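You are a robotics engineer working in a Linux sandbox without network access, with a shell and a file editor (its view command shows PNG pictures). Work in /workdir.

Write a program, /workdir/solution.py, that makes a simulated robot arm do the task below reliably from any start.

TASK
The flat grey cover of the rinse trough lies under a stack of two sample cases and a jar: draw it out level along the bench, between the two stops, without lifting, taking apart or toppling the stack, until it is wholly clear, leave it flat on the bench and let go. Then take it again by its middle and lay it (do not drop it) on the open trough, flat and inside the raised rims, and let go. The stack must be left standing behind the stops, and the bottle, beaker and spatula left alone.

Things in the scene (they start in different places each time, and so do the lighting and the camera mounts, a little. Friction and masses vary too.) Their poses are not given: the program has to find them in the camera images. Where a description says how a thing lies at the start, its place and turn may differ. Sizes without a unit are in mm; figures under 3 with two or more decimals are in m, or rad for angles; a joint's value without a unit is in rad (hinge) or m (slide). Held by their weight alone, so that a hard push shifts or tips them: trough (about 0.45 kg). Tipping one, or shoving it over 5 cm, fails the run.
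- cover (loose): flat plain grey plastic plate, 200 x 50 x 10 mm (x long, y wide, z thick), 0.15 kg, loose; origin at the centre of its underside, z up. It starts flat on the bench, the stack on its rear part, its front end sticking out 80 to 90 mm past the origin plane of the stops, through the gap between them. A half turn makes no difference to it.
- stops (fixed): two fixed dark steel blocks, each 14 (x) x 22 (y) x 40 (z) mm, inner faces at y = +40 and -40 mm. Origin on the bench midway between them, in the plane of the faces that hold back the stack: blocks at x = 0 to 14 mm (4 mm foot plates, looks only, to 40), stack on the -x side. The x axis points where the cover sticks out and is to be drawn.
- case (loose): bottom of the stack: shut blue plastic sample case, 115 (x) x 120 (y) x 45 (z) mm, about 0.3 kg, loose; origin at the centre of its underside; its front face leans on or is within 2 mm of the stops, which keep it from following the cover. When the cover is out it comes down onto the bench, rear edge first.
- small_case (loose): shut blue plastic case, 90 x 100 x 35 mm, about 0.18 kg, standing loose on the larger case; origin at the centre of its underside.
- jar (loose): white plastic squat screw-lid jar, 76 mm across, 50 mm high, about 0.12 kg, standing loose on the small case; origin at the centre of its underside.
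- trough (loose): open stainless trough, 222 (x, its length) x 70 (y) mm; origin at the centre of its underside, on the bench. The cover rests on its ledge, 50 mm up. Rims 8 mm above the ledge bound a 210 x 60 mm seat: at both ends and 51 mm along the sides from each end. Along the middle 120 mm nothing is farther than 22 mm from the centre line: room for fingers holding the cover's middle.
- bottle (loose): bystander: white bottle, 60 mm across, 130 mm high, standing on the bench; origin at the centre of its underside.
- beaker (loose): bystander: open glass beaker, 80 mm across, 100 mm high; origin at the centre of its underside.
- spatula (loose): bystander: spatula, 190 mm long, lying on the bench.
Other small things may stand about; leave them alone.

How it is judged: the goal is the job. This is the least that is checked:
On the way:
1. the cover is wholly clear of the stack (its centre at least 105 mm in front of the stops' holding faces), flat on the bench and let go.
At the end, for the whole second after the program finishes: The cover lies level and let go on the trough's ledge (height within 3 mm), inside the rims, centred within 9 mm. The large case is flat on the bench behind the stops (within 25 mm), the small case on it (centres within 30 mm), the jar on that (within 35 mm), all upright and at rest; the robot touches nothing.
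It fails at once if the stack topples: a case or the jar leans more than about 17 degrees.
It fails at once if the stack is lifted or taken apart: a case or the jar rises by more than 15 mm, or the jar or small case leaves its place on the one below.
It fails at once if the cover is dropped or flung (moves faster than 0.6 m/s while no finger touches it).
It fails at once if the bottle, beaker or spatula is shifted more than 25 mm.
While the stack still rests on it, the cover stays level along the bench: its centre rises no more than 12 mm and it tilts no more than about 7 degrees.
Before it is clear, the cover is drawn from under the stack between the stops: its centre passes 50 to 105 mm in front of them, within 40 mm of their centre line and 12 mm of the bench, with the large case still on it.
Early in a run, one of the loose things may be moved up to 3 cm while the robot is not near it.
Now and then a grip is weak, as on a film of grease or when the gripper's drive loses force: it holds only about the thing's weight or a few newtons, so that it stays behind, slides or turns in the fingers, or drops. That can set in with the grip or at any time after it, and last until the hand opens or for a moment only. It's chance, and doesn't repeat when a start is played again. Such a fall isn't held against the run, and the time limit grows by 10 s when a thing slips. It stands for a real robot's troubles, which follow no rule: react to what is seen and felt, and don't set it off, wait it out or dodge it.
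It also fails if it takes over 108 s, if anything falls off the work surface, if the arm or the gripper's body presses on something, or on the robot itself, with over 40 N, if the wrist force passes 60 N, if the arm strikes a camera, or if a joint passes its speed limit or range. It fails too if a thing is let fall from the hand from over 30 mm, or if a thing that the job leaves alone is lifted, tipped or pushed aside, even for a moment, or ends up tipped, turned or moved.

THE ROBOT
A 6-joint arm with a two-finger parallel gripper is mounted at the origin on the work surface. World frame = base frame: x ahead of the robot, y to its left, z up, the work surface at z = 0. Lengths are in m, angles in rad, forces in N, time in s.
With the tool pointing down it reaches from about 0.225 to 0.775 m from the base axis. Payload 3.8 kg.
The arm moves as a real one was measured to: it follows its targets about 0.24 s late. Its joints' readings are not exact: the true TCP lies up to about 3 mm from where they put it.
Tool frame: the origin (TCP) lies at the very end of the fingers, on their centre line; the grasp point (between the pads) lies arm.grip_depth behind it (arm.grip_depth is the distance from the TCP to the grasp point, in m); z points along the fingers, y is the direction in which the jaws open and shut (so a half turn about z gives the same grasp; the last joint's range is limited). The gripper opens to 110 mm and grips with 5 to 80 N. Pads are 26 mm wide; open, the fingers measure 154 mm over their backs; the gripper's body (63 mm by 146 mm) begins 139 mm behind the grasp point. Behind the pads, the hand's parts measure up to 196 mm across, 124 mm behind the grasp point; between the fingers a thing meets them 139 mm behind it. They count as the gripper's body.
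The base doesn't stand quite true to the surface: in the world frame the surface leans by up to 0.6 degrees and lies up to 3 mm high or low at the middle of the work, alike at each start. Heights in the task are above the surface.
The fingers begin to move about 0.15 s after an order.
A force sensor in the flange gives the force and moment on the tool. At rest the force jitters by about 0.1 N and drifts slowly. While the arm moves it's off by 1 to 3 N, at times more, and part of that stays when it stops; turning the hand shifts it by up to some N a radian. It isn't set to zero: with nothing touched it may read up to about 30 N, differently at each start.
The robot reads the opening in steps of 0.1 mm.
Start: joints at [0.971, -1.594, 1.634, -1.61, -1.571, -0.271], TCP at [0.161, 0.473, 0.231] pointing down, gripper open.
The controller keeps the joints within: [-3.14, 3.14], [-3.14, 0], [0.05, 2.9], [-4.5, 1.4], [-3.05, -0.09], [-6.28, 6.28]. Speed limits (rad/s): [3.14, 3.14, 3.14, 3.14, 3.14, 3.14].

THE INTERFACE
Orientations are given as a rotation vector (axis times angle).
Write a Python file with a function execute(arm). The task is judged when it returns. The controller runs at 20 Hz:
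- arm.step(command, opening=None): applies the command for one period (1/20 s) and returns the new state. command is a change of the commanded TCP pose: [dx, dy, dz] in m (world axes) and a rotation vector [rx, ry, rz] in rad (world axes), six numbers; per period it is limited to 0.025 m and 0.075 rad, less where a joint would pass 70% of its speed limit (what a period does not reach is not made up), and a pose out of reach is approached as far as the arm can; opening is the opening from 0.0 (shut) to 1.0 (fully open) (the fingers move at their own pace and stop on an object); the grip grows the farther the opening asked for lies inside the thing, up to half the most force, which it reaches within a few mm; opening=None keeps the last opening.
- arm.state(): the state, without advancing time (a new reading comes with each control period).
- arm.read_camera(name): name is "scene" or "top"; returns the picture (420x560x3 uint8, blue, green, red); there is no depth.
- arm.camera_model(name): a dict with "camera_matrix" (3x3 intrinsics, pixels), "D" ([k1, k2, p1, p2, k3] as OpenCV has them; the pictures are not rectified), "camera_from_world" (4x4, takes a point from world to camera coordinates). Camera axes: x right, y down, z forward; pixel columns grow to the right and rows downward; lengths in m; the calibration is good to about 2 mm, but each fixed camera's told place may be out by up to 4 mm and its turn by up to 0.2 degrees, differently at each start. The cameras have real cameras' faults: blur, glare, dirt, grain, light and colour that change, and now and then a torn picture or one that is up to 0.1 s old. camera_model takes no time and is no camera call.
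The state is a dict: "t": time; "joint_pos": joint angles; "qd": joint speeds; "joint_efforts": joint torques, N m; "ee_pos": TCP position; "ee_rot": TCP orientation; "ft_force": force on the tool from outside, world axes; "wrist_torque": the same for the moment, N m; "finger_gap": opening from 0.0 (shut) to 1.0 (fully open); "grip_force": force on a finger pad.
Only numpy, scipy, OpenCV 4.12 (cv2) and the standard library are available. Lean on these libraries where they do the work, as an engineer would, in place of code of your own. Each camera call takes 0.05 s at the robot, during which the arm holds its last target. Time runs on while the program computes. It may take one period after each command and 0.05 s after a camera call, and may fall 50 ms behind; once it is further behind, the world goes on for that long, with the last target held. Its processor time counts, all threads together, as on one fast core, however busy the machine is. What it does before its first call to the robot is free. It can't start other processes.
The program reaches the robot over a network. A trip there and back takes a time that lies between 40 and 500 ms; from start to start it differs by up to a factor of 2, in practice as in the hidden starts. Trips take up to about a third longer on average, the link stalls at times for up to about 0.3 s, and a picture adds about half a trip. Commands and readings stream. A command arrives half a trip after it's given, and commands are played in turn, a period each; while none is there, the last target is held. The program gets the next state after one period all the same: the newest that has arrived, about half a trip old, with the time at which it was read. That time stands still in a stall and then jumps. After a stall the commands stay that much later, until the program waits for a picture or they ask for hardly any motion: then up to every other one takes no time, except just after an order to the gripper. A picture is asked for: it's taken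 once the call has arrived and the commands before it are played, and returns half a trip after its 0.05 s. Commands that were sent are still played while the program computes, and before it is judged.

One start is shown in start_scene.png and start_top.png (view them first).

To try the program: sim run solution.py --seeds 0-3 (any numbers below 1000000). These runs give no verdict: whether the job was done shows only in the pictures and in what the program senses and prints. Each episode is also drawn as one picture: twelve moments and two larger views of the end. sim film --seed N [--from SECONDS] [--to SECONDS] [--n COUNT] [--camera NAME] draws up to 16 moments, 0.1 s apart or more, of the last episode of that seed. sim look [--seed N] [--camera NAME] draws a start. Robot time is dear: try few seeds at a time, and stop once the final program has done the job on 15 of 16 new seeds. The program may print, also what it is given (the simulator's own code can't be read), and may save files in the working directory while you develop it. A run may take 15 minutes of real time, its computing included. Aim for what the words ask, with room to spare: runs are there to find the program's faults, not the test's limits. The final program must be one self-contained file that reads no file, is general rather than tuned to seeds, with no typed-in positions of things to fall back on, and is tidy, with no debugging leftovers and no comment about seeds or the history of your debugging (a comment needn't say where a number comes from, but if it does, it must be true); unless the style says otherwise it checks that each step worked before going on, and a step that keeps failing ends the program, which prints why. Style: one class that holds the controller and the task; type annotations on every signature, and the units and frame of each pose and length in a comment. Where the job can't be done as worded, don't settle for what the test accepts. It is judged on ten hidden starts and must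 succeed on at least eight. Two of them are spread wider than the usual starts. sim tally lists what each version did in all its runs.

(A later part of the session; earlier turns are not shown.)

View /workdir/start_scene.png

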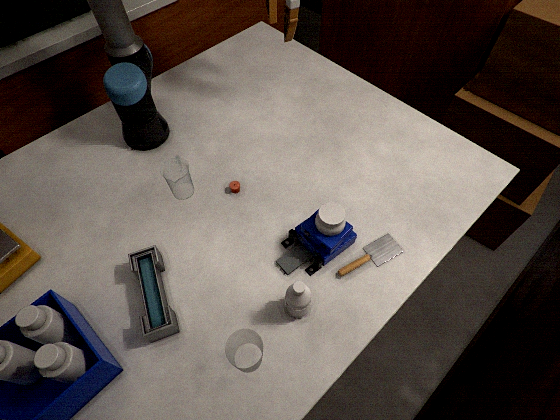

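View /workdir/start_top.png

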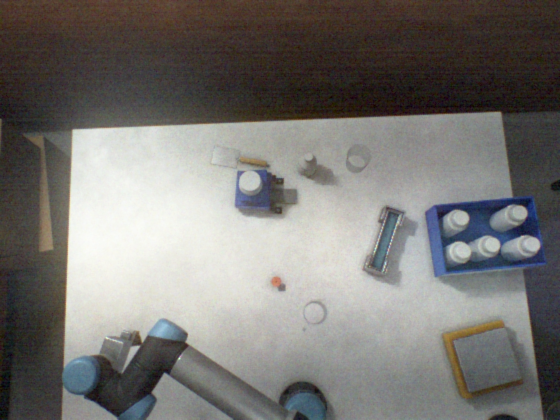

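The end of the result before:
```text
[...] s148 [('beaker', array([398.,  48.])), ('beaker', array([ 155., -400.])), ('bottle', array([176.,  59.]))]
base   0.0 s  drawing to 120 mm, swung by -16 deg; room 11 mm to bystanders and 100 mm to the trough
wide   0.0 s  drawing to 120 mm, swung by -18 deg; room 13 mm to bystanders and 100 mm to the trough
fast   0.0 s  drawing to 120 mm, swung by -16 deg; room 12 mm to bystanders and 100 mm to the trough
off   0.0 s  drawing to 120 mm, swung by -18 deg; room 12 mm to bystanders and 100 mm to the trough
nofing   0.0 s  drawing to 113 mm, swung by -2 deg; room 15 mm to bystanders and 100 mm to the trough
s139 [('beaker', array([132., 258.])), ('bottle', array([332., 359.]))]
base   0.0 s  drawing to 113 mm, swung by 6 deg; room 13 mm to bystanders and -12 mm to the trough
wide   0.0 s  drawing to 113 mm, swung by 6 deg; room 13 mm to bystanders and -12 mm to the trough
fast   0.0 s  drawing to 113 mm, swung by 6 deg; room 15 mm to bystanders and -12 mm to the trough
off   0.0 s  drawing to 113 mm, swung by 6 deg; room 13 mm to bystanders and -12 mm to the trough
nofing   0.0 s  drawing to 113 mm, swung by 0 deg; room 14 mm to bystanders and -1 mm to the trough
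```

```bash
cd /workdir && cat -n solution.py | sed -n 1,520p
```

```bash
cd /workdir && cat -n solution.py | sed -n 520,1100p
```

```text
     1	"""Draw the trough's cover from under the stack, then lay it on the trough.
     2	
     3	Lengths are in m, angles in rad, forces in N and times in s, unless a comment says mm.
     4	The world frame is the robot's base frame. A "pose" is a planar [x, y, yaw] in the world
     5	frame unless another frame is named; a "height" or "lift" is measured up from the bench.
     6	"""
     7	from __future__ import annotations
     8	
     9	import itertools
    10	from typing import Any, Callable, Iterable
    11	
    12	import cv2
    13	import numpy as np
    14	from scipy.optimize import least_squares
    15	from scipy.spatial.transform import Rotation
    16	
    17	Array = np.ndarray
    18	Model = list[tuple[list[Array], float, float]]  # prisms, bottom up: outlines, z0, z1 (own frame)
    19	Body = tuple[Model, Array, float]  # model, pose, lift
    20	Probes = list[tuple[str, float, Array]]  # feature, height, rows [x, y inside, x, y outside]
    21	Rings = list[tuple[float, float, float]]  # height, radius, weight
    22	Views = dict[str, dict[str, Array]]  # camera -> "image" or feature -> picture
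    23	
    24	
    25	def turn(yaw: float) -> Array:
    26	    """The planar rotation by yaw."""
    27	    return np.array([[np.cos(yaw), -np.sin(yaw)], [np.sin(yaw), np.cos(yaw)]])
    28	
    29	
    30	def place(pose: Array, points: Any) -> Array:
    31	    """Points [x, y] given in the frame of pose, in the frame that pose is given in."""
    32	    return np.asarray(points, float) @ turn(pose[2]).T + pose[:2]
    33	
    34	
    35	def local(pose: Array, points: Array) -> Array:
    36	    """The inverse of place."""
    37	    return (points - pose[:2]) @ turn(pose[2])
    38	
    39	
    40	def nearest_yaw(yaw: float, to: float) -> float:
    41	    """Yaw, give or take half turns, as near to `to` as it gets."""
    42	    return to + (yaw - to + np.pi / 2) % np.pi - np.pi / 2
    43	
    44	
    45	def ease(share: Array) -> Array:
    46	    """A ramp from 0 to 1 that starts and ends gently."""
    47	    share = np.clip(share, 0.0, 1.0)
    48	    return share * share * (3 - 2 * share)
    49	
    50	
    51	def rect(x0: float, x1: float, y0: float, y1: float) -> Array:
    52	    """An anticlockwise rectangle, from mm to m."""
    53	    return np.array([[x0, y0], [x1, y0], [x1, y1], [x0, y1]]) / 1000
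    54	
    55	
    56	def circle(radius: float) -> Array:
    57	    """A polygon about the origin."""
    58	    angles = np.linspace(0, 2 * np.pi, 16, endpoint=False)
    59	    return radius * np.c_[np.cos(angles), np.sin(angles)]
    60	
    61	
    62	def mirrored(rows: list[tuple[float, ...]], both_ends: bool = True) -> Array:
    63	    """Probe rows, from mm to m, with their mirror images in y and, if asked, in x."""
    64	    out = np.array(rows) / 1000
    65	    out = np.vstack([out, out * [1, -1, 1, -1]])
    66	    return np.unique(np.vstack([out, out * [-1, 1, -1, 1]]) if both_ends else out, axis=0)
    67	
    68	
    69	def fence(pose: Array, outline: Array, height: float) -> Array:
    70	    """An outline (frame of pose) as obstacle discs [x, y, radius, height], world frame."""
    71	    points = np.vstack([np.linspace(a, b, int(np.hypot(*(b - a)) / 0.012) + 1, endpoint=False)
    72	                        for a, b in zip(outline, np.roll(outline, -1, axis=0))])
    73	    return np.c_[place(pose, points), np.tile([0.0, height], (len(points), 1))]
    74	
    75	
    76	def box_gaps(poses: Array, half_x: float, half_y: Any, discs: Array) -> Array:
    77	    """Signed distance [..., disc] from a box at each of poses [..., 3] to each disc."""
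    78	    dx, dy = discs[:, 0] - poses[..., :1], discs[:, 1] - poses[..., 1:2]
    79	    cos, sin = np.cos(poses[..., 2:]), np.sin(poses[..., 2:])
    80	    x, y = abs(cos * dx + sin * dy) - half_x, abs(cos * dy - sin * dx) - half_y
    81	    return (np.hypot(np.maximum(x, 0), np.maximum(y, 0))
    82	            + np.minimum(np.maximum(x, y), 0) - discs[:, 2])
    83	
    84	
    85	# Shapes, each in the thing's own frame as the task describes it; outlines are typed in mm.
    86	COVER_HALF_LENGTH, COVER_WIDTH, COVER_THICKNESS = 0.1, 0.05, 0.01
    87	LEDGE, RIM = 0.05, 0.058  # heights on the trough
    88	TROUGH_END = np.array([[60, -22], [60, -35], [111, -35], [111, 35], [60, 35], [60, 22]]) / 1000
    89	TROUGH_OUTLINE = np.vstack([TROUGH_END, -TROUGH_END])
    90	TROUGH_RIM = np.array([[60, -30], [60, -35], [111, -35], [111, 35], [60, 35], [60, 30],
    91	                       [105, 30], [105, -30]]) / 1000
    92	TROUGH: Model = [([TROUGH_OUTLINE], 0.0, 0.03),  # up to the water's level
    93	                 ([rect(-86, 86, -13, 13)], 0.03, 0.03),  # the water's brighter middle
    94	                 ([TROUGH_OUTLINE, rect(-95, 95, -18, 18)[::-1]], 0.03, LEDGE),
    95	                 ([TROUGH_RIM, -TROUGH_RIM], LEDGE, RIM)]
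    96	COVER: Model = [([rect(-100, 100, -25, 25)], 0.0, 0.01)]
    97	FEET = [rect(0, 40, 40, 62), rect(0, 40, -62, -40)]
    98	BLOCKS = [rect(0, 14, 40, 62), rect(0, 14, -62, -40)]
    99	STOPS: Model = [(FEET, 0.0, 0.004), (BLOCKS, 0.004, 0.04)]
   100	STACK = [(rect(-125, 2, -70, 70), 0.056), (rect(-115, -8, -55, 55), 0.14),  # outline, height
   101	         (rect(0, 16, 38, 64), 0.041), (rect(0, 16, -64, -38), 0.041),  # with room to spare, in
   102	         (rect(0, 43, 38, 64), 0.005), (rect(0, 43, -64, -38), 0.005)]  # the frame of the stops
   103	SPATULA_BLADE, SPATULA_HANDLE = rect(-97, -3, -35, 35), rect(-3, 98, -11, 11)
   104	
   105	# What things look like: a feature is stronger at a probe's inside point than at its outside one.
   106	FULL_CONTRAST = {"teal": 0.15, "dark": 0.3, "blue": 0.3, "warm": 0.25, "edge": 0.08, "even": 1.2}
   107	TROUGH_PROBES: Probes = [
   108	    ("teal", 0.045, mirrored([(x, 0, x, 32) for x in (10, 30, 50, 70, 85)]
   109	                             + [(82, 0, 108, 0), (82, 6, 108, 6)])),
   110	    ("dark", 0.04, mirrored([(20, 10, 20, 50), (80, 10, 80, 50), (85, 0, 135, 0)]))]
   111	BASIN_PROBES: Probes = [
   112	    ("dark", LEDGE, mirrored([(x, 15.5, x, 20.5) for x in (5, 20, 35, 50, 65, 75, 85)]
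   113	                             + [(92, y, 98, y) for y in (0, 4, 8, 12)])),
   114	    ("teal", LEDGE, mirrored([(20, 12, 20, 24), (80, 12, 80, 24), (80, 0, 102, 0)]))]
   115	STACK_PROBES: Probes = [  # frame of the stops: the case, the foot plates, the cover's front end
   116	    ("blue", 0.055, mirrored([(-20, 48, -20, 85), (-60, 50, -60, 85), (-100, 48, -100, 85),
   117	                              (-103, 30, -140, 30), (-10, 10, 45, 10)], False)),
   118	    ("dark", 0.004, mirrored([(24, 51, 24, 74), (34, 51, 52, 51), (34, 46, 48, 36)], False)),
   119	    ("dark", 0.008, mirrored([(55, 17, 55, 34), (72, 17, 72, 34), (72, 10, 98, 10),
   120	                              (72, 0, 98, 0)], False))]
   121	COVER_PROBES: Probes = [
   122	    ("dark", 0.008, mirrored([(x, 20, x, 31) for x in (10, 30, 50, 65, 80, 92)]
   123	                             + [(94, y, 107, y) for y in (0, 6, 12, 18)]))]
   124	LAID_COVER_PROBES: Probes = [  # against steel the cover may be lighter or darker, but it is even
   125	    ("even", 0.01, mirrored([(x, 17, x, 26) for x in (10, 30, 50, 65, 78, 90)]
   126	                            + [(91, y, 101, y) for y in (0, 6, 12, 17)]))]
   127	SPATULA_PROBES: Probes = [
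   128	    ("warm", 0.012, mirrored([(x, 0, x, 20) for x in (10, 30, 50, 70, 88)]
   129	                             + [(88, 0, 112, 0)], False)),
   130	    ("edge", 0.002, mirrored([(x, 27, x, 41) for x in (-80, -55, -30, -12)]
   131	                             + [(-86, 15, -104, 15), (-12, 22, 6, 22)], False))]
   132	ROUND_THINGS: dict[str, Rings] = {
   133	    "beaker": [(0.0, 0.039, 1.0), (0.1, 0.04, 1.0)],
   134	    "cup": [(0.002, 0.033, 1.5), (0.1, 0.036, 1.0)],  # narrower glassware that may stand about
   135	    "bottle": [(0.002, 0.031, 1.0), (0.04, 0.031, 0.5), (0.08, 0.03, 0.7), (0.13, 0.0115, 1.5)]}
   136	ROUND_SIZES = {"beaker": [(0.041, 0.1)], "cup": [(0.045, 0.11)],  # discs: radius, height
   137	               "bottle": [(0.031, 0.09), (0.015, 0.13)]}
   138	JAR_RINGS: Rings = [(0.085, 0.037, 1.0), (0.13, 0.036, 1.0)]  # once the cover is out
   139	BLUR = {"scene": 0.9, "top": 1.3}  # pixels
   140	WORK_CENTRE, WORK_HALF = np.array([0.53, 0.0]), np.array([0.35, 0.47])  # searched area, world
   141	
   142	PERIOD = 0.05
   143	STROKE = 0.11  # the gripper's full opening
   144	SQUEEZE, RELEASE = 0.045, 0.064  # openings asked for to hold the cover and to let it go
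   145	TRAVEL_HEIGHT = 0.175  # fingertips pass over everything on the bench
   146	TIP_HEIGHT = 0.001  # fingertips above the bench while they hold the cover
   147	DRAW_GRIP = 0.057  # the cover is gripped this far in front of the stops' holding faces
   148	CLEAR = 0.107  # the cover is clear with its centre this far in front of them
   149	SEATED = 0.0028  # felt within this of the ledge's height, no end of the cover is on a rim
   150	SEATED_FLAT = 0.0045  # the same for a cover that came down flat, on the ledge or on both rims
   151	CARRY_HEIGHT = 0.082  # the least height of the carried cover
   152	SENSOR_REACH = 0.32  # from the TCP up to where the wrist's moments are taken
   153	GIVE = 4e-5  # m per N that the joints typically read of a push against something hard
   154	MARGIN = 0.015  # room wanted between the hand or the cover and anything else
   155	
   156	
   157	class CoverTask:
   158	    """The arm's controller, the cameras' interpretation and the task."""
   159	
   160	    def __init__(self, arm: Any) -> None:
   161	        self.arm = arm
   162	        self.state = arm.state()
   163	        self.cameras = {name: dict(arm.camera_model(name)) for name in BLUR}
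   164	        self.target = np.zeros(4)  # commanded TCP [x, y, z, yaw], world frame, pointing down
   165	        self.target = self.measured()
   166	        self.opening = STROKE  # commanded gap between the pads
   167	        self.zero = np.zeros(6)  # force and moment read when nothing is touched, world axes
   168	        self.felt = np.zeros((1, 7))  # wrenches and TCP world z through the last touch_down
   169	        self.bench = 0.0  # world z of the bench where the hand is working
   170	        self.touches: list[Array] = []  # world [x, y, z] where the bench was felt
   171	        self.stops = self.trough = self.cover = self.spatula = np.zeros(3)  # poses
   172	        self.cover_lift = 0.0  # of the cover's underside while it is not held
   173	        self.carried = False  # whether the cover has left the bench yet
   174	        self.rounds: list[tuple[str, Array]] = []  # kind of round thing, world [x, y]
   175	        self.oddments = np.zeros((0, 4))  # discs [x, y, radius, height], world frame
   176	
   177	    def say(self, text: str) -> None:
   178	        print(f"{self.state['t']:5.1f} s  {text}")
   179	
   180	    # ---------------------------------------------------------------- controller
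   181	
   182	    def measured(self) -> Array:
   183	        """The TCP's [x, y, z, yaw] by the joints' readings, world frame."""
   184	        axis = Rotation.from_rotvec(self.state["ee_rot"]).apply([1, 0, 0])
   185	        off = np.arctan2(axis[1], axis[0]) - self.target[3]
   186	        return np.r_[self.state["ee_pos"], self.target[3] + (off + np.pi) % (2 * np.pi) - np.pi]
   187	
   188	    def hand_pose(self) -> Array:
   189	        """The commanded TCP as a pose."""
   190	        return self.target[[0, 1, 3]]
   191	
   192	    def wrench(self) -> Array:
   193	        """The force and the moment (N m) on the tool from outside, world axes."""
   194	        return np.r_[self.state["ft_force"], self.state["wrist_torque"]] - self.zero
   195	
   196	    def unhindered(self) -> bool:
   197	        return np.linalg.norm(self.wrench()[:3]) < 15
   198	
   199	    def bench_at(self, spot: Array) -> float:
   200	        """The bench's world z at world [x, y], from the places where it was felt."""
   201	        if not self.touches:
   202	            return 0.0
   203	        mean = np.mean(self.touches, axis=0)
   204	        rest = self.touches - mean
   205	        lean = np.linalg.solve(rest[:, :2].T @ rest[:, :2] + 0.001 * np.eye(2),  # ridge, m^2
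   206	                               rest[:, :2].T @ rest[:, 2])
   207	        return mean[2] + lean @ (spot - mean[:2])
   208	
   209	    def gap(self) -> float:
   210	        """The distance between the pads."""
   211	        return self.state["finger_gap"] * STROKE
   212	
   213	    def holding(self) -> bool:
   214	        """Whether the squeezing fingers have the cover between them; the pads give a little."""
   215	        return (self.opening == SQUEEZE and self.gap() < COVER_WIDTH + 0.004
   216	                and (self.gap() > SQUEEZE + 0.0015 or self.state["grip_force"] > 1.5))
   217	
   218	    def step(self, goal: Array) -> None:
   219	        """Command the TCP [x, y, z, yaw] (world frame) for one period."""
   220	        change = goal - self.target
   221	        self.state = self.arm.step(np.r_[change[:3], 0, 0, change[3]], self.opening / STROKE)
   222	        self.target = np.array(goal)
   223	
   224	    def move(self, pose: Array, height: float, speed: float = 0.35,
   225	             go_on: Callable[[], bool] | None = None) -> bool:
   226	        """Send the fingertips in a line to pose and height; False once go_on says no."""
   227	        start = self.target
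   228	        change = np.r_[pose[:2], self.bench + height, pose[2]] - start
   229	        length = np.linalg.norm(change[:3])
   230	        duration = max(1.5 * length / speed, np.sqrt(5 * length), 1.3 * abs(change[3]), PERIOD)
   231	        for share in ease(np.linspace(0, 1, int(np.ceil(duration / PERIOD)) + 1)[1:]):
   232	            self.step(start + share * change)
   233	            if go_on and not go_on():
   234	                return False
   235	        return True
   236	
   237	    def settle(self, go_on: Callable[[], bool] | None = None) -> bool:
   238	        """Wait until the arm has reached its target, making up any shortfall; False once
   239	        go_on says no."""
   240	        goal = self.target
   241	        for _ in range(3):
   242	            for _ in range(40):
   243	                self.step(self.target)
   244	                if go_on and not go_on():
   245	                    return False
   246	                if np.all(abs(self.measured() - goal) < [0.0005, 0.0005, 0.0005, 0.004]):
   247	                    return True
   248	            self.target = self.measured()
   249	            self.move(goal[[0, 1, 3]], goal[2] - self.bench, 0.05)
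   250	        raise RuntimeError(f"the arm cannot reach {goal.round(3)}")
   251	
   252	    def dwell(self, periods: int) -> Array:
   253	        """Hold the target; returns the wrench and the TCP's world z of each period."""
   254	        readings = []
< truncated lines 255-291 >
...ENSOR_REACH * fx, mx - SENSOR_REACH * fy]) / max(fz, 1.0)
   292	            return arm @ turn(self.target[3])
   293	
   294	        light = felt[(felt[:, 2] > 1.2) & (felt[:, 2] < 5)]
   295	        pivoted = len(light) > 5
   296	        if pivoted and abs(lever(light)[0]) > 0.055:
   297	            return np.array([np.sign(lever(light)[0]), 0]), pivoted
   298	        across = lever(felt[-4:])[1]
   299	        return (np.array([0, np.sign(across)]) if abs(across) > 0.01 else None), pivoted
   300	
   301	    def squeeze(self) -> None:
   302	        """Close the hand, and wait until the fingers have come in and stopped."""
   303	        self.opening, readings = SQUEEZE, []
   304	        for _ in range(50):
   305	            self.step(self.target)
   306	            readings.append((self.state["t"], self.gap()))
   307	            earlier = [gap for t, gap in readings if t < self.state["t"] - 0.14]
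   308	            if earlier and self.gap() < RELEASE - 0.006 and earlier[-1] - self.gap() < 0.0003:
   309	                return
   310	
   311	    def release(self) -> None:
   312	        """Open the hand a little wider than the cover, and wait for it."""
   313	        self.opening = max(self.opening, RELEASE)
   314	        for _ in range(60):
   315	            self.step(self.target)
   316	            if self.gap() > RELEASE - 0.004:
   317	                return
   318	        raise RuntimeError("the fingers do not open")
   319	
   320	    def grip(self) -> bool:
   321	        """Close on the cover; a grip that feels weak is made afresh once."""
   322	        self.squeeze()
   323	        if self.holding() and self.state["grip_force"] < 10:
   324	            self.say(f"the grip feels weak ({self.state['grip_force']:.0f} N)")
   325	            self.release()
   326	            self.squeeze()
   327	        return self.holding()
   328	
   329	    # ---------------------------------------------------------------- pictures
   330	
   331	    def homography(self, camera: str, height: float) -> Array:
   332	        """From world [x, y, 1] in the level plane at height to pixels."""
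   333	        view = self.cameras[camera]["camera_from_world"][:3]
   334	        origin = view[:, 2] * (self.bench + height) + view[:, 3]
   335	        return self.cameras[camera]["camera_matrix"] @ np.c_[view[:, :2], origin]
   336	
   337	    def project(self, camera: str, points: Array, height: float) -> Array:
   338	        """Pixels of world points [x, y] at a height."""
   339	        return cv2.perspectiveTransform(points[None], self.homography(camera, height))[0]
   340	
   341	    def eye(self, camera: str) -> Array:
   342	        """The camera's world [x, y]."""
   343	        return np.linalg.inv(self.cameras[camera]["camera_from_world"])[:2, 3]
   344	
   345	    def flatten(self, camera: str, picture: Array, height: float, corner: Array, cell: float,
   346	                size: Array) -> Array:
   347	        """The picture on a world grid at height: x by column and y by row from corner."""
   348	        grid = np.array([[cell, 0, corner[0]], [0, cell, corner[1]], [0, 0, 1]])
   349	        return cv2.warpPerspective(picture, self.homography(camera, height) @ grid, tuple(size),
   350	                                   flags=cv2.INTER_LINEAR | cv2.WARP_INVERSE_MAP,
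   351	                                   borderValue=np.nan)
   352	
   353	    def look(self, *cameras: str) -> Views:
   354	        """Median pictures and their colour features, with the hand blanked out."""
   355	        frames = [[self.arm.read_camera(name) for name in cameras] for _ in range(3)]
   356	        self.state = self.arm.state()
   357	        views = {}
   358	        for name, image in zip(cameras, np.median(frames, axis=0).astype(np.float32)):
   359	            model = self.cameras[name]
   360	            if np.any(model["D"]):
   361	                image = cv2.undistort(image, model["camera_matrix"], model["D"])
   362	            image = cv2.GaussianBlur(image, (0, 0), 0.7)
   363	            blue, green, red = cv2.split(np.log(image + 12))
   364	            rows, columns = blue.shape
   365	            tint = np.median((green - blue)[rows // 3:-rows // 4, columns // 3:-columns // 3])
   366	            dark = -(blue + green + red) / 3
   367	            relief = cv2.morphologyEx(dark, cv2.MORPH_GRADIENT, np.ones((3, 3)))
   368	            views[name] = {"image": image, "dark": dark, "warm": red - blue,
   369	                           "teal": green - red - abs(green - blue - tint),
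   370	                           "blue": blue - (green + red) / 2, "even": -np.log(relief + 0.04)}
   371	        pose, tip, inner = self.hand_pose(), self.target[2] - self.bench, 500 * self.gap()  # mm
   372	        for side in (1, -1):
   373	            views = self.without(views, pose, rect(-19, 19, inner - 6, inner + 20) * side, tip,
   374	                                 tip + 0.15, rect(-28, 28, inner - 8, inner + 50) * side)
   375	        views = self.without(views, pose, rect(-38, 38, -100, 100), tip + 0.145, tip + 0.24)
   376	        return self.without(views, pose, circle(0.06), tip + 0.24, tip + 0.45)
   377	
   378	    def without(self, views: Views, pose: Array, outline: Array, low: float, high: float,
   379	                top: Array | None = None) -> Views:
   380	        """The views with a convex solid blanked out: outline (frame of pose) at the height
   381	        low, and the same or `top` at the height high."""
   382	        out = {}
   383	        for name, pictures in views.items():
   384	            corners = np.vstack([
   385	                self.project(name, place(pose, outline), low),
   386	                self.project(name, place(pose, outline if top is None else top), high)])
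   387	            hull = cv2.convexHull(np.rint(corners).astype(np.int32))
   388	            dark = cv2.fillConvexPoly(pictures["dark"].copy(), hull, np.nan)
   389	            out[name] = {**pictures, "dark": dark}  # NaN in "dark" blanks every feature
   390	        return out
   391	
   392	    def without_stack(self, views: Views) -> Views:
   393	        for outline, height in STACK:
   394	            views = self.without(views, self.stops, outline, 0.0, height)
   395	        return views
   396	
   397	    def without_trough(self, views: Views) -> Views:
   398	        return self.without(views, self.trough, rect(-114, 114, -37, 37), 0.0, RIM)
   399	
   400	    def match(self, views: Views, probes: Probes, centre: Array, half: Any,
   401	              yaws: Iterable[float], cell: float, lift: float = 0.0,
   402	              softness: float = 1.0) -> tuple[Array, float]:
   403	        """The pose within half of centre (world [x, y]) where most probes see their
   404	        contrast, and the share of them that do."""
   405	        count = np.ceil(np.broadcast_to(half, 2) / cell).astype(int)
   406	        pad = int(1.42 * max(abs(rows).max() for _, _, rows in probes) / cell) + 2
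   407	        corner, size = centre - (count + pad) * cell, 2 * count + 1
   408	        layers = []
   409	        for (name, pictures), (feature, height, rows) in itertools.product(views.items(), probes):
   410	            picture = pictures.get(feature, pictures["dark"]) + 0 * pictures["dark"]
   411	            flat = self.flatten(name, picture, height + lift, corner, cell, size + 2 * pad)
   412	            layers.append((flat / (FULL_CONTRAST[feature] * softness), feature == "edge", rows))
   413	        best, best_score = np.zeros(3), -np.inf
   414	        for yaw in yaws:
   415	            score = np.zeros(size[::-1], np.float32)
   416	            for flat, either_sign, rows in layers:
   417	                cells = np.rint(rows.reshape(-1, 2) @ turn(yaw).T / cell).astype(int) + pad
   418	                for x0, y0, x1, y1 in cells.reshape(-1, 4):
   419	                    contrast = cv2.patchNaNs(flat[y0:y0 + size[1], x0:x0 + size[0]]
   420	                                             - flat[y1:y1 + size[1], x1:x1 + size[0]], 0)
   421	                    score += np.clip(abs(contrast) if either_sign else contrast, -1, 1)
   422	            _, peak, _, at = cv2.minMaxLoc(score)
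   423	            if peak > best_score:
   424	                best, best_score = np.r_[corner + (np.array(at) + pad) * cell, yaw], peak
   425	        return best, best_score / sum(len(rows) for _, _, rows in layers)
   426	
   427	    def match_round(self, views: Views, rings: Rings, centre: Array,
   428	                    half: Any) -> tuple[Array, float]:
   429	        """The world [x, y] within half of centre where edges best follow a round thing's
   430	        rings, and how well (1 at most)."""
   431	        cell, pad = 0.003, 17
   432	        count = np.ceil(np.broadcast_to(half, 2) / cell).astype(int) + pad
   433	        corner, score = centre - count * cell, 0.0
   434	        ticks = np.arange(-pad, pad + 1) * cell
   435	        offsets = ticks + 1j * ticks[:, None]
   436	        for (name, pictures), (height, radius, weight) in itertools.product(views.items(), rings):
   437	            flat = self.flatten(name, pictures["dark"], height, corner, cell, 2 * count + 1)
   438	            slope = np.nan_to_num(cv2.Sobel(flat, -1, 1, 0) + 1j * cv2.Sobel(flat, -1, 0, 1))
   439	            edges = slope ** 2 / (abs(slope) ** 2 + 0.01)  # doubled angles: either sign counts
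   440	            band = np.exp(-((abs(offsets) - radius) / cell) ** 2)
   441	            kernel = weight * band / band.sum() * np.exp(2j * np.angle(offsets))
   442	            score = score + sum(cv2.filter2D(part(edges).astype(np.float32), -1, part(kernel))
   443	                                for part in (np.real, np.imag))
   444	        _, peak, _, at = cv2.minMaxLoc(score[pad:-pad, pad:-pad])
   445	        return (corner + (np.array(at) + pad) * cell,
   446	                peak / (len(views) * sum(weight for _, _, weight in rings)))
   447	
   448	    def faces(self, camera: str, bodies: list[Body]) -> list[tuple[int, list[Array]]]:
   449	        """The faces that look at the camera, back to front: a label and pixel outlines."""
   450	        eye, out, label = self.eye(camera), [], 0
   451	        for model, pose, lift in bodies:
   452	            for outlines, low, high in model:
   453	                sides, tops = [], []
   454	                for points in (place(pose, outline) for outline in outlines):
   455	                    below = self.project(camera, points, low + lift)
   456	                    above = self.project(camera, points, high + lift)
   457	                    tops.append(above)
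   458	                    for i in range(len(points)):
   459	                        label += 1
   460	                        edge = points[i] - points[i - 1]
   461	                        sight = eye - (points[i] + points[i - 1]) / 2
   462	                        if edge[1] * sight[0] > edge[0] * sight[1]:
   463	                            quad = np.array([below[i - 1], below[i], above[i], above[i - 1]])
   464	                            sides.append((-np.hypot(*sight), label, [quad]))
   465	                label += 1
   466	                out += [side[1:] for side in sorted(sides)] + [(label, tops)]
   467	        return out
   468	
   469	    def fit(self, views: Views, camera: str, bodies: list[Body]) -> Array:
   470	        """Refine the pose of the last of bodies by rendering and comparing. Every face has a
   471	        free colour and the bench a smooth free shading, so that the light does not matter."""
   472	        fine, (model, pose, lift) = 4, bodies[-1]  # fine: subpixels per pixel
   473	        mask = np.zeros(views[camera]["dark"].shape, np.uint8)
   474	        for _, outlines in self.faces(camera, bodies[-1:]):
   475	            cv2.fillPoly(mask, [np.rint(outline).astype(np.int32) for outline in outlines], 1)
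   476	        mask = cv2.dilate(mask, np.ones((9, 9))) * np.isfinite(views[camera]["dark"])
   477	        if mask.sum() < 100:
   478	            return pose
   479	        x, y, w, h = cv2.boundingRect(cv2.dilate(mask, np.ones((7, 7))))
   480	        used = mask[y:y + h, x:x + w] > 0
   481	        seen = np.sqrt(views[camera]["image"][y:y + h, x:x + w][used] + 5)
   482	        seen -= seen.mean(axis=0)
   483	        pixels = np.argwhere(used)
   484	        knots = np.unique(pixels // 14, axis=0) * 14 + 7
   485	        shading = np.exp(-((pixels[:, None] - knots) ** 2).sum(axis=2) / 128)
   486	        shading /= shading.sum(axis=1, keepdims=True)
   487	        labels = [0] + [label for label, _ in self.faces(camera, bodies)]
   488	        owner = np.arange(h * fine)[:, None] // fine * w + np.arange(w * fine) // fine
   489	
   490	        def render(trial: Array) -> Array:
   491	            """Each used pixel's share of every face, and of every patch of bench."""
   492	            canvas = np.zeros(owner.shape, np.uint8)
   493	            for label, outlines in self.faces(camera, bodies[:-1] + [(model, trial, lift)]):
   494	                if label in labels:
   495	                    cv2.fillPoly(canvas, [np.rint(16 * ((o - [x, y] + 0.5) * fine - 0.5))
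   496	                                          .astype(np.int32) for o in outlines],
   497	                                 labels.index(label), shift=4)
   498	            share = np.bincount((owner * len(labels) + canvas).ravel(), None, h * w * len(labels))
   499	            share = share.reshape(h, w, -1).astype(np.float32) / fine ** 2
   500	            share = cv2.GaussianBlur(share, (0, 0), BLUR[camera])[used]
   501	            return np.hstack([share[:, 1:], share[:, :1] * shading])
   502	
   503	        steps, weights = np.diag([0.0015, 0.0015, 0.02]), np.ones((len(seen), 1))
   504	        for iteration in range(12):  # Gauss-Newton on the pose, with the colours projected out
   505	            basis = render(pose)
   506	            solver = np.linalg.solve((basis * weights).T @ basis + 0.02 * np.eye(basis.shape[1]),
   507	                                     (basis * weights).T)
   508	            colours = solver @ seen
   509	            residual = seen - basis @ colours
   510	            slopes = np.stack([(render(pose + s / 2) - render(pose - s / 2)) @ colours
   511	                               for s in steps])
   512	            slopes -= basis @ (solver @ slopes)
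   513	            change = np.linalg.lstsq((slopes * weights ** 0.5).reshape(3, -1).T,
   514	                                     (residual * weights ** 0.5).ravel(), rcond=None)[0]
   515	            pose = pose + np.clip(1.3 * change, -2, 2) @ steps
   516	            errors = np.linalg.norm(residual, axis=1, keepdims=True)
   517	            weights = 1 / (1 + (errors / (2.5 * np.median(errors) + 1e-6)) ** 2)
   518	            if iteration > 1 and abs(change).max() < 0.05:
   519	                break
   520	        return pose
```

```text
   520	        return pose
   521	
   522	    # ---------------------------------------------------------------- finding things
   523	
   524	    def find_water(self, views: Views) -> tuple[Array, float]:
   525	        """The rough pose of the open trough near its last one, and its score."""
   526	        return self.match(views, TROUGH_PROBES[:1], self.trough[:2], 0.045,
   527	                          self.trough[2] + np.radians(np.arange(-24, 25, 3)), 0.003)
   528	
   529	    def locate_trough(self, views: Views, camera: str, least: float = 0.5) -> Array | None:
   530	        """The pose of the open trough near its last one; None if its water scores below least."""
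   531	        view = {camera: views[camera]}
   532	        pose, score = self.find_water(view)
   533	        if score < least:
   534	            return None
   535	        pose, _ = self.match(view, BASIN_PROBES, pose[:2], 0.016,
   536	                             pose[2] + np.radians(np.arange(-7, 8)), 0.001, softness=3)
   537	        return self.fit(view, camera, [(TROUGH, pose, 0.0)])
   538	
   539	    def locate_stops(self, views: Views, camera: str) -> Array:
   540	        """The pose of the stops near their last one."""
   541	        view = {camera: views[camera]}
   542	        pose, _ = self.match(view, STACK_PROBES[1:], self.stops[:2], 0.014,
   543	                             self.stops[2] + np.radians(np.arange(-8, 9, 2)), 0.002, softness=3)
   544	        view = self.without(view, pose, rect(-120, 1, -70, 70), 0.01, 0.06)
   545	        view = self.without(view, pose, rect(0, 100, -28, 28), 0.0, 0.01)
   546	        return self.fit(view, camera, [(STOPS, pose, 0.0)])
   547	
   548	    def locate_cover(self, views: Views, near: Array, half: Any, spread: float,
   549	                     lift: float) -> tuple[Array, float]:
   550	        """The cover's pose within half and spread (yaw) of the pose near, and its score."""
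   551	        yaws = near[2] + np.linspace(-spread, spread, 1 + 2 * round(25 * spread))
   552	        pose, score = self.match(views, COVER_PROBES, near[:2], half, yaws, 0.0025, lift)
   553	        for reach in (0.008, 0.005):
   554	            pose = self.trace_cover(views["scene"], pose, lift, reach, near[2], spread)
   555	        return pose, score
   556	
   557	    def trace_cover(self, pictures: dict[str, Array], pose: Array, lift: float, reach: float,
   558	                    yaw: float, spread: float) -> Array:
   559	        """Fit the cover to the steepest brightening within reach of its silhouette, its yaw
   560	        known beforehand to be within about spread of yaw."""
   561	        bright = pictures["image"].mean(axis=2) + 0 * pictures["dark"]
   562	        offsets, rows = np.arange(-reach, reach + 1e-6, 0.0005), []
   563	        outline = COVER[0][0][0]
   564	        for a, b in zip(outline, np.roll(outline, -1, axis=0)):
   565	            length = np.hypot(*(b - a))
   566	            normal = np.array([b[1] - a[1], a[0] - b[0]]) / length
   567	            facing = normal @ (local(pose, self.eye("scene")) - a) > 0  # then its foot shows
   568	            for point in np.linspace(a, b, round(length / 0.005) + 1)[1:-1]:
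   569	                across = place(pose, point + offsets[:, None] * normal)
   570	                pixels = self.project("scene", across, lift + (0.0 if facing else 0.01))
   571	                profile = cv2.remap(bright, pixels[None].astype(np.float32), None, cv2.INTER_LINEAR)
   572	                slope = np.gradient(cv2.GaussianBlur(profile, (0, 0), 2.5)[0])
   573	                peak = np.argmax(slope)
   574	                if np.isfinite(slope).all() and slope[peak] > 0 and 0 < peak < len(slope) - 1:
   575	                    rows.append(np.r_[across[peak], normal, normal @ a, slope[peak]])
   576	        if len(rows) < 8:
   577	            return pose
   578	        rows = np.array(rows)
   579	        weights = np.minimum(rows[:, 5] / np.median(rows[:, 5]), 1.5) ** 0.5
   580	
   581	        def errors(trial: Array) -> Array:
   582	            """Distances in mm of the edge points from the outline, and weak ties to the guess."""
   583	            apart = (local(trial, rows[:, :2]) * rows[:, 2:4]).sum(axis=1) - rows[:, 4]
   584	            return np.r_[1000 * weights * apart, 30 * (trial - pose)[:2],
   585	                         np.full(16, 0.5 * (trial[2] - yaw) / (spread + 0.002))]
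   586	
   587	        return least_squares(errors, pose, loss="soft_l1", f_scale=0.7, x_scale=[1, 1, 10]).x
   588	
   589	    def locate_oddments(self, views: Views) -> Array:
   590	        """Discs round whatever else both cameras see in a colour unlike the bench's: a small
   591	        thing is taken to be low, a large one to be tall."""
   592	        cell, corner = 0.004, WORK_CENTRE - WORK_HALF - [0, 0.1]
   593	        size, odd = np.rint(2 * (WORK_CENTRE - corner) / cell).astype(int), []
   594	        for name, pictures in views.items():
   595	            warm = np.clip(pictures["warm"] * 64 + 128, 0, 255).astype(np.uint8)
   596	            tint = abs(warm.astype(np.float32) - cv2.medianBlur(warm, 41)) / 64
   597	            tint, blue = (self.flatten(name, picture + 0 * pictures["dark"], 0.02, corner, cell,
   598	                                       size) for picture in (tint, pictures["blue"]))
   599	            odd.append(np.maximum(tint, blue - np.nanmedian(blue) - 0.1))
   600	        mask = (np.min(odd, axis=0) > 0.12) & (np.mean(odd, axis=0) > 0.25)
   601	        discs = [np.zeros((0, 4))]
   602	        for contour in cv2.findContours(mask.astype(np.uint8), cv2.RETR_EXTERNAL,
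   603	                                        cv2.CHAIN_APPROX_SIMPLE)[0]:
   604	            middle, radius = cv2.minEnclosingCircle(contour)
   605	            if cv2.contourArea(contour) > 250:
   606	                outline = corner + cell * cv2.convexHull(contour)[:, 0]
   607	                discs.append(fence(np.zeros(3), outline, 0.15) + [0, 0, 0.01, 0])
   608	            elif cv2.contourArea(contour) > 10 and radius * cell < 0.04:
   609	                discs.append(np.r_[corner + cell * np.array(middle), cell * (radius + 0.5), 0.04])
   610	        return np.vstack(discs)
   611	
   612	    def survey(self) -> None:
   613	        """Find everything with both cameras, and bring the two into agreement."""
   614	        for _ in range(3):
   615	            views = self.look("scene", "top")
   616	            self.trough, trough_score = self.match(views, TROUGH_PROBES, WORK_CENTRE, WORK_HALF,
   617	                                                   np.radians(np.arange(0, 180, 6)), 0.005)
   618	            self.stops, stops_score = self.match(views, STACK_PROBES, WORK_CENTRE, WORK_HALF,
   619	                                                 np.radians(np.arange(0, 360, 8)), 0.005)
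   620	            if min(trough_score, stops_score) > 0.45:
   621	                break
   622	        else:
   623	            raise RuntimeError("the stack or the trough is not to be seen")
   624	        stops = {name: self.locate_stops(views, name) for name in views}
   625	        troughs = {name: self.locate_trough(views, name) for name in views}
   626	        discord = (stops["top"] - stops["scene"])[:2]
   627	        if all(pose is not None for pose in troughs.values()):
   628	            second = (troughs["top"] - troughs["scene"])[:2]
   629	            if np.hypot(*(second - discord)) < 0.012:
   630	                discord = (discord + second) / 2
   631	        for name, share in (("scene", 0.35), ("top", -0.65)):  # the nearer camera errs less
   632	            shift = np.eye(4)
   633	            shift[:2, 3] = -share * discord
   634	            self.cameras[name]["camera_from_world"] = \
   635	                self.cameras[name]["camera_from_world"] @ shift
   636	        self.stops = np.r_[stops["scene"][:2] + 0.35 * discord,
   637	                           (stops["scene"][2] + stops["top"][2]) / 2]
   638	        self.cover = np.r_[place(self.stops, [-0.015, 0]), self.stops[2]]
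   639	        if troughs["scene"] is not None:
   640	            self.trough = troughs["scene"] + np.r_[0.35 * discord, 0]
   641	
   642	        views = self.without_trough(self.without_stack(views))
   643	        views = self.without(views, self.cover, rect(0, 112, -35, 35), 0.0, 0.01)
   644	        self.spatula, _ = self.match(views, SPATULA_PROBES, WORK_CENTRE, WORK_HALF,
   645	                                     np.radians(np.arange(0, 360, 6)), 0.004)
   646	        views = self.without(views, self.spatula, rect(-5, 105, -20, 20), 0.0, 0.02)
   647	        self.oddments = self.locate_oddments(views)
   648	        for x, y, radius, height in self.oddments[self.oddments[:, 3] < 0.1]:
   649	            views = self.without(views, np.array([x, y, 0]), circle(radius + 0.008), 0.0, height)
   650	        for kind, least in (("beaker", 0.3), ("beaker", 0.42), ("cup", 0.48), ("bottle", 0.22),
   651	                            ("cup", 0.35)):  # each is blanked out so as not to be taken twice
   652	            spot, score = self.match_round(views, ROUND_THINGS[kind], WORK_CENTRE, WORK_HALF)
   653	            if score > least:
   654	                self.rounds.append((kind, spot))
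   655	                for radius, height in ROUND_SIZES[kind]:
   656	                    views = self.without(views, np.r_[spot, 0], circle(radius + 0.006), 0.0, height)
   657	        self.say(f"stops at {self.stops.round(3)}, trough at {self.trough.round(3)}")
   658	
   659	    def follow_bystanders(self, views: Views) -> None:
   660	        """Update the bystanders' places, since one may have been moved a little."""
   661	        views = self.without_trough(self.without_stack(views))
   662	        views = self.without(views, self.cover, rect(-105, 105, -30, 30), 0.0, 0.01)
   663	        pose, score = self.match(views, SPATULA_PROBES, self.spatula[:2], 0.04,
   664	                                 self.spatula[2] + np.radians(np.arange(-20, 21, 4)), 0.003)
   665	        if score > 0.7:
   666	            self.spatula = pose
   667	        for kind, old in self.rounds:
   668	            spot, score = self.match_round(views, ROUND_THINGS[kind], old, 0.036)
   669	            if score > max(0.3, self.match_round(views, ROUND_THINGS[kind], old, 0.003)[1] + 0.1):
   670	                old[:] = spot
   671	
   672	    def inspect(self, half: Any, spread: float) -> None:
   673	        """Find things afresh, the cover within half (world x and y) and spread (yaw) of where
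   674	        it should be, or on the trough."""
   675	        for attempt in range(3):
   676	            self.move(self.hand_pose(), TRAVEL_HEIGHT + 0.05 * attempt)
   677	            self.settle()
   678	            views = self.look("scene")
   679	            if self.carried:
   680	                pose, score = self.match(views, LAID_COVER_PROBES, self.trough[:2], 0.05,
   681	                                         self.trough[2] + np.linspace(-0.6, 0.6, 41), 0.002, LEDGE)
   682	                if score > self.find_water(views)[1]:
   683	                    self.cover = self.fit(views, "scene", [(TROUGH, self.trough, 0.0),
   684	                                                           (COVER, pose, LEDGE)])
   685	                    self.cover_lift = LEDGE
   686	                    return
   687	            trough = self.locate_trough(views, "scene")
   688	            if trough is not None:
   689	                self.trough = trough
   690	            bare = self.without_trough(self.without_stack(views))
   691	            bare = self.without(bare, self.spatula, SPATULA_BLADE, 0.0, 0.005)
   692	            pose, score = self.locate_cover(bare, self.cover, half, spread, 0.0)
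   693	            half_hidden = np.all(abs(local(self.stops, pose[:2])) < [CLEAR, 0.05])
   694	            if score > (0.15 if half_hidden else 0.4):
   695	                self.cover, self.cover_lift = pose, 0.0
   696	                self.follow_bystanders(views)
   697	                return
   698	            half, spread = half + 0.05, min(spread + 0.15, np.pi / 2)
   699	        raise RuntimeError("the cover is not to be seen")
   700	
   701	    def drawn(self) -> float:
   702	        """How far the cover's centre is in front of the stops' holding faces."""
   703	        return local(self.stops, self.cover[:2])[0]
   704	
   705	    # ---------------------------------------------------------------- planning
   706	
   707	    def bystanders(self) -> Array:
   708	        """What must be left alone, as discs [x, y, radius, height] in the world frame."""
   709	        rounds = [np.r_[spot, size] for kind, spot in self.rounds for size in ROUND_SIZES[kind]]
   710	        return np.vstack([self.oddments, *rounds,
   711	                          fence(self.spatula, SPATULA_BLADE, 0.005),
   712	                          fence(self.spatula, SPATULA_HANDLE, 0.025)])
   713	
   714	    def trough_discs(self) -> Array:
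   715	        """The trough in the same form: its outline, and a filling that gives overlaps depth."""
   716	        spine = place(self.trough, np.linspace([-0.088, 0], [0.088, 0], 12))
   717	        return np.vstack([fence(self.trough, TROUGH_OUTLINE, RIM),
   718	                          np.c_[spine, np.tile([0.022, RIM], (len(spine), 1))]])
   719	
   720	    def finger_gaps(self, poses: Array, opening: float, discs: Array) -> Array:
   721	        """Like box_gaps, for the fingers on the bench at TCP poses; they thicken upwards."""
   722	        thickness = np.interp(discs[:, 3], [0.04, 0.11], [0.022, 0.043])
   723	        return box_gaps(poses, 0.015, opening / 2 + thickness, discs)
   724	
   725	    def finger_room(self, pose: Array) -> float:
   726	        """How far each pad can be from the centre line at a TCP pose."""
   727	        discs = self.bystanders()
   728	        if not self.cover_lift:
   729	            discs = np.vstack([discs, self.trough_discs()])
   730	        return self.finger_gaps(pose, 0.0, discs).min()
   731	
   732	    def plan_draw(self, handle: float) -> Array:
   733	        """TCP poses that draw the cover, held at x = handle in its frame, clear of the stack:
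   734	        straight if there is room, else swung about the gap between the stops."""
   735	        x0, y0 = local(self.stops, self.cover[:2])
   736	        yaw0 = nearest_yaw(self.cover[2] - self.stops[2], 0.0)
   737	        offset0 = y0 - (x0 - 0.007) * np.tan(yaw0)  # of the cover's axis in the gap
   738	        options = np.array(list(itertools.product(
   739	            (0.113, 0.12, 0.128, 0.136), np.radians(np.arange(-26, 27, 2)),
   740	            (-0.007, 0.0, 0.007), (0.4, 0.7, 1.0))))
   741	        end, swing, offset, ramp = options.T[..., None]
   742	        share = np.linspace(0, 1, 13)
   743	        blend = ease(share / ramp)
   744	        x, yaw = x0 + (end - x0) * share, yaw0 + (swing - yaw0) * blend  # frame of the stops
< truncated lines 226-234 >
...       0.11, 0.12, discs) < 0.04]
   754	            return np.hstack([
   755	                box_gaps(covers[:, 1:], COVER_HALF_LENGTH, COVER_WIDTH / 2, discs),
   756	                self.finger_gaps(hands[:, 1:], COVER_WIDTH, discs),
   757	                self.finger_gaps(np.stack([hands[:, -1], covers[:, -1]], axis=1), RELEASE, discs),
   758	            ]).min(axis=(1, 2), initial=0.1)
   759	
   760	        blocks = np.vstack([fence(self.stops, block, 0.04) for block in BLOCKS])
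   761	        to_blocks = box_gaps(covers[:, 1:], COVER_HALF_LENGTH, COVER_WIDTH / 2, blocks)
   762	        to_others = room(self.bystanders())
   763	        to_trough = room(self.trough_discs())
   764	        rear = end - COVER_HALF_LENGTH * np.cos(swing) - COVER_WIDTH / 2 * abs(np.sin(swing))
   765	        shortfalls = np.c_[MARGIN - to_others, 0.4 * (MARGIN - to_trough),
   766	                           3 * (0.005 - to_blocks.min(axis=(1, 2))), 3 * (0.011 - rear),
   767	                           5 * (np.where(x < 0.105, abs(y), 0).max(axis=1) - 0.036)]
   768	        unwanted = np.c_[0.015 * swing / ramp ** 0.5, 0.2 * offset, 0.1 * (0.136 - end)]
   769	        best = np.argmin((np.maximum(shortfalls, 0) ** 2).sum(axis=1) + (unwanted ** 2).sum(axis=1))
   770	        self.say(f"drawing to {1000 * end[best, 0]:.0f} mm, swung by "
   771	                 f"{np.degrees(swing[best, 0]):.0f} deg; room {1000 * to_others[best]:.0f} mm "
   772	                 f"to bystanders and {1000 * to_trough[best]:.0f} mm to the trough")
   773	        return hands[best]
   774	
   775	    def plan_carry(self) -> tuple[Array, float]:
   776	        """A TCP pose beside the trough where the held cover shows against the bare bench and
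   777	        could be set down, and the least height at which it gets there and on to the trough."""
   778	        start, yaw = self.hand_pose(), nearest_yaw(self.trough[2], self.target[3])
   779	        end, share = np.r_[self.trough[:2], yaw], np.linspace(0, 1, 15)[:, None]
   780	        discs = np.vstack([self.bystanders(), self.trough_discs(),
   781	                           *(fence(self.stops, outline, height) for outline, height in STACK)])
   782	        plans = []
   783	        for x, y in itertools.product((0.0, 0.04, -0.04), (0.1, -0.1, 0.13, -0.13)):
   784	            stop = np.r_[place(end, [x, y]), yaw]
   785	            path = np.vstack([start + share * (stop - start), stop + share * (end - stop)])
   786	            gaps = np.minimum(box_gaps(path, COVER_HALF_LENGTH, COVER_WIDTH / 2, discs),
   787	                              self.finger_gaps(path, COVER_WIDTH, discs)).min(axis=0)
   788	            height = max(discs[gaps < MARGIN, 3].max(initial=0) + MARGIN, CARRY_HEIGHT)
   789	            room = min(box_gaps(stop, COVER_HALF_LENGTH, COVER_WIDTH / 2, discs).min(),
   790	                       self.finger_gaps(stop, RELEASE, discs).min() + 0.02)
   791	            clutter = 2 * max(0.04 - room, 0) + 30 * max(MARGIN - room, 0)
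   792	            detour = np.hypot(*(stop - start)[:2]) + np.hypot(x, y)
   793	            out_of_reach = max(np.hypot(*stop[:2]) - 0.74, 0)
   794	            plans.append((height + clutter + 0.4 * detour + 5 * out_of_reach, stop, height))
   795	        return min(plans, key=lambda plan: plan[0])[1:]
   796	
   797	    # ---------------------------------------------------------------- the task
   798	
   799	    def grasp_pose(self, handle: float) -> Array:
   800	        """The TCP pose that holds the cover at x = handle in its frame."""
   801	        return np.r_[place(self.cover, [handle, 0]), nearest_yaw(self.cover[2], self.target[3])]
   802	
   803	    def stand_back(self, spot: Array) -> None:
   804	        """Let go, and go behind a spot (world [x, y]) as the scene camera sees it."""
   805	        self.release()
   806	        self.move(self.hand_pose(), TRAVEL_HEIGHT, 0.25)
   807	        away = spot - self.eye("scene")
   808	        behind = spot + 0.06 * away / np.hypot(*away)
   809	        self.move(np.r_[behind, self.target[3]], TRAVEL_HEIGHT)
   810	
   811	    def take(self, handle: float) -> bool:
   812	        """From the travel height, grip the cover at x = handle in its frame."""
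   813	        pose = self.grasp_pose(handle)
   814	        room = self.finger_room(pose)
   815	        self.opening = float(np.clip(2 * (room - 0.008), RELEASE, 0.08))
   816	        self.bench = self.bench_at(pose[:2])
   817	        self.move(pose, TRAVEL_HEIGHT)
   818	        self.zero = self.zero + self.wrench()
   819	        if self.cover_lift or room < RELEASE / 2 - 0.005:  # feel the way past the trough's top
   820	            self.move(pose, RIM + 0.012, 0.2)
   821	            self.settle()
   822	            if self.touch_down((LEDGE + RIM) / 2 if self.cover_lift else LEDGE - 0.002) is not None:
   823	                self.say("the fingers met something on the way down")
   824	                return False
   825	        if not self.cover_lift:
   826	            height = min([0.008] + [0.0035 + 0.012 * np.hypot(*(touch[:2] - pose[:2]))
   827	                                    for touch in self.touches])
   828	            self.move(pose, height, 0.2 if room > RELEASE / 2 - 0.005 else 0.03)
   829	            contact = self.touch_down() if self.settle(self.unhindered) else None
   830	            if contact is None or contact > height - 0.001:
   831	                self.say("the fingers did not come down on the bench")
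   832	                self.touches.clear()
   833	                return False
   834	            self.bench += contact
   835	            self.touches.append(np.r_[pose[:2], self.bench])
   836	            self.move(pose, TIP_HEIGHT)
   837	        if not self.grip():
   838	            self.say(f"the fingers closed to {1000 * self.gap():.0f} mm, not on the cover")
   839	            return False
   840	        return True
   841	
   842	    def draw(self) -> None:
   843	        """One stroke: grip the cover just in front of the stops, draw it out and let go."""
   844	        self.cover[2] = nearest_yaw(self.cover[2], self.stops[2])
   845	        handle = min(DRAW_GRIP - self.drawn(), COVER_HALF_LENGTH - 0.018)
   846	        path, before = self.plan_draw(handle), self.cover
   847	        if self.take(handle):
   848	            path[:, 2] += self.target[3] - path[0, 2]
   849	            duration = 0.6 + np.hypot(*(path[-1] - path[0])[:2]) / 0.04
   850	            ticks = np.linspace(0, np.pi, int(duration / PERIOD))
   851	            progress = np.cumsum(np.minimum(4 * np.sin(ticks), 1))
   852	            z = self.bench + TIP_HEIGHT + 0.0004
   853	            for at in progress / progress[-1] * (len(path) - 1):
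   854	                x, y, yaw = (np.interp(at, np.arange(len(path)), column) for column in path.T)
   855	                push = self.wrench()[2]
   856	                z += 5e-6 * (push - np.clip(push, -3, 3))  # give way to the bench's lean
   857	                self.step(np.array([x, y, z, yaw]))
   858	                if not self.holding() or np.hypot(*self.wrench()[:2]) > 25:
   859	                    self.say("the cover is stuck" if self.holding() else "the cover slipped")
   860	                    break
   861	            else:
   862	                self.dwell(6)
   863	            heading = nearest_yaw(self.target[3], self.stops[2])
   864	            self.cover = np.r_[place(np.r_[self.target[:2], heading], [-handle, 0]), heading]
   865	        expected = self.cover
   866	        self.cover = (before + expected) / 2  # it lies somewhere between the two
   867	        self.stand_back(place(expected, [0.02, 0]))
   868	        doubt = abs(expected - before) / 2
   869	        self.inspect(doubt[:2] + 0.025, doubt[2] + 0.04)
   870	
   871	    def aim(self) -> Array | None:
   872	        """The TCP pose that centres the held cover on the trough, from one picture of both so
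   873	        that the camera's errors cancel; None if the cover is not held as it was taken."""
   874	        if not self.settle(self.holding):
   875	            return None
   876	        views, hand = self.look("scene"), self.hand_pose()
   877	        lift = self.target[2] - self.bench - TIP_HEIGHT
   878	        cover, score = self.locate_cover(self.without_trough(views), hand, 0.025, 0.0, lift)
   879	        astray = local(hand, cover[:2])  # frame of the hand
   880	        self.say(f"the cover's centre is seen {(1000 * astray).round(1)} mm from the hand's")
   881	        if score < 0.2 or np.any(abs(astray) > [0.016, 0.012]) or not self.holding():
   882	            return None
   883	        trough = self.locate_trough(
   884	            self.without(views, cover, rect(-104, 104, -29, 29), lift, lift + 0.01), "scene", 0.65)
   885	        if trough is not None:
   886	            moved = np.hypot(*(trough - self.trough)[:2]) > 0.004
   887	            self.trough = trough if moved else (trough + self.trough) / 2
   888	        yaw = nearest_yaw(self.trough[2], hand[2])
   889	        return np.r_[self.trough[:2] - turn(yaw) @ astray, yaw]
   890	
   891	    def seat(self, goal: Array, height: float) -> str:
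   892	        """Bring the held cover over the trough at height and lower it, with the TCP at the
   893	        pose goal, stepping off any rim that it meets. Returns "seated" if it is felt on the
   894	        ledge, "borne" if it slid onto the trough in the fingers, or else "failed"."""
   895	        if not (self.move(goal, height, 0.18, self.holding)
   896	                and self.move(goal, RIM + TIP_HEIGHT + 0.004, 0.1, self.holding)):
   897	            return "failed"
   898	        for _ in range(3):
   899	            if not self.settle(self.holding):
   900	                break
   901	            contact = self.touch_down(LEDGE - 0.004)
   902	            if contact is None:
   903	                return "borne" if self.holding() else "failed"
   904	            proud = contact - TIP_HEIGHT - LEDGE
   905	            self.say(f"the cover is borne {1000 * proud:+.1f} mm from the ledge's height")
   906	            side, pivoted = self.rim_side()
   907	            if proud < (SEATED if pivoted else SEATED_FLAT):
   908	                return "seated" if proud > -SEATED and self.holding() else "borne"
   909	            if side is None:
   910	                break
   911	            self.move(goal, contact + 0.003)
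   912	            goal = np.r_[place(goal, -0.006 * side), goal[2]]
   913	            self.move(goal, contact + 0.003)
   914	        return "failed"
   915	
   916	    def feels_seated(self) -> bool:
   917	        """Feel with the shut fingers whether the middle of the cover, let go on the trough, is
   918	        as low as it is only on the ledge."""
   919	        pose, self.opening = self.grasp_pose(0.0), 0.01
   920	        self.move(pose, TRAVEL_HEIGHT)
   921	        self.move(pose, RIM + COVER_THICKNESS + 0.004, 0.2)
   922	        self.settle()
   923	        contact = self.touch_down(LEDGE + 0.004)
   924	        self.move(pose, TRAVEL_HEIGHT, 0.25)
   925	        proud = np.inf if contact is None else contact - LEDGE - COVER_THICKNESS
   926	        self.say(f"the cover is felt {1000 * proud:+.1f} mm from its seated height")
   927	        return abs(proud) < SEATED
   928	
   929	    def lay(self) -> bool:
   930	        """Take the cover by its middle and seat it on the trough, still held. True if it is
   931	        felt on the ledge; one that cannot be seated is set down beside the trough."""
   932	        if not self.take(0.0):
   933	            return False
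   934	        stop, height = self.plan_carry()
   935	        self.bench, self.carried = self.bench_at(self.trough[:2]), True
   936	
   937	        def go_beside() -> bool:
   938	            return (self.move(self.hand_pose(), height, 0.12, self.holding)
   939	                    and self.move(stop, height, 0.22, self.holding))
   940	
   941	        if go_beside() and not self.cover_lift:  # off the trough, it sits askew in the fingers
   942	            goal = self.aim()
   943	            outcome = "failed" if goal is None else self.seat(goal, height)
   944	            if outcome != "failed":
   945	                return outcome == "seated"
   946	        self.dwell(4)
   947	        if self.holding() and go_beside():
   948	            self.say("setting the cover down to take it afresh")
   949	            self.zero = self.zero + self.wrench()
   950	            self.move(stop, 0.012, 0.08, self.unhindered)
   951	            if self.settle(self.unhindered) and self.touch_down() is None and self.holding():
   952	                raise RuntimeError("the bench is not felt under the cover")
   953	        else:
   954	            self.say("the cover slipped out of the fingers")
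   955	        return False
   956	
   957	    def report(self) -> None:
   958	        """Say that the cover is laid, and whether the jar still stands on the stack."""
   959	        spot, score = self.match_round(self.look("scene"), JAR_RINGS,
   960	                                       place(self.stops, [-0.058, 0]), 0.05)
   961	        jar = f"at {(1000 * local(self.stops, spot)).round()} mm from the stops" \
   962	            if score > 0.3 else "not to be seen"
   963	        self.say(f"done: the cover is on the ledge, and the stack's jar is {jar}")
   964	
   965	    def run(self) -> None:
   966	        """Do the job; a step that keeps failing raises RuntimeError."""
   967	        self.survey()
   968	        self.move(self.grasp_pose(DRAW_GRIP - self.drawn()), TRAVEL_HEIGHT)
   969	        self.inspect(0.04, 0.04)
   970	        for _ in range(4):
   971	            self.draw()
   972	            self.say(f"the cover lies {1000 * self.drawn():.0f} mm in front of the stops")
   973	            if self.drawn() > CLEAR:
   974	                break
   975	        else:
   976	            raise RuntimeError("the cover does not come out from under the stack")
   977	        for _ in range(4):
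   978	            seated = self.lay()
   979	            self.cover = self.hand_pose()
   980	            self.stand_back(self.cover[:2])
   981	            self.inspect(0.15, np.pi / 2)
   982	            self.say(f"the cover lies on the {'trough' if self.cover_lift else 'bench'}, "
   983	                     f"{(1000 * local(self.trough, self.cover[:2])).round()} mm from the "
   984	                     "trough's centre")
   985	            if self.cover_lift and (seated or self.feels_seated()):
   986	                return self.report()
   987	        raise RuntimeError("the cover does not settle on the ledge")
   988	
   989	
   990	def execute(arm: Any) -> None:
   991	    """The entry point."""
   992	    task = CoverTask(arm)
   993	    try:
   994	        task.run()
   995	    except RuntimeError as trouble:
   996	        task.say(f"giving up: {trouble}")
```

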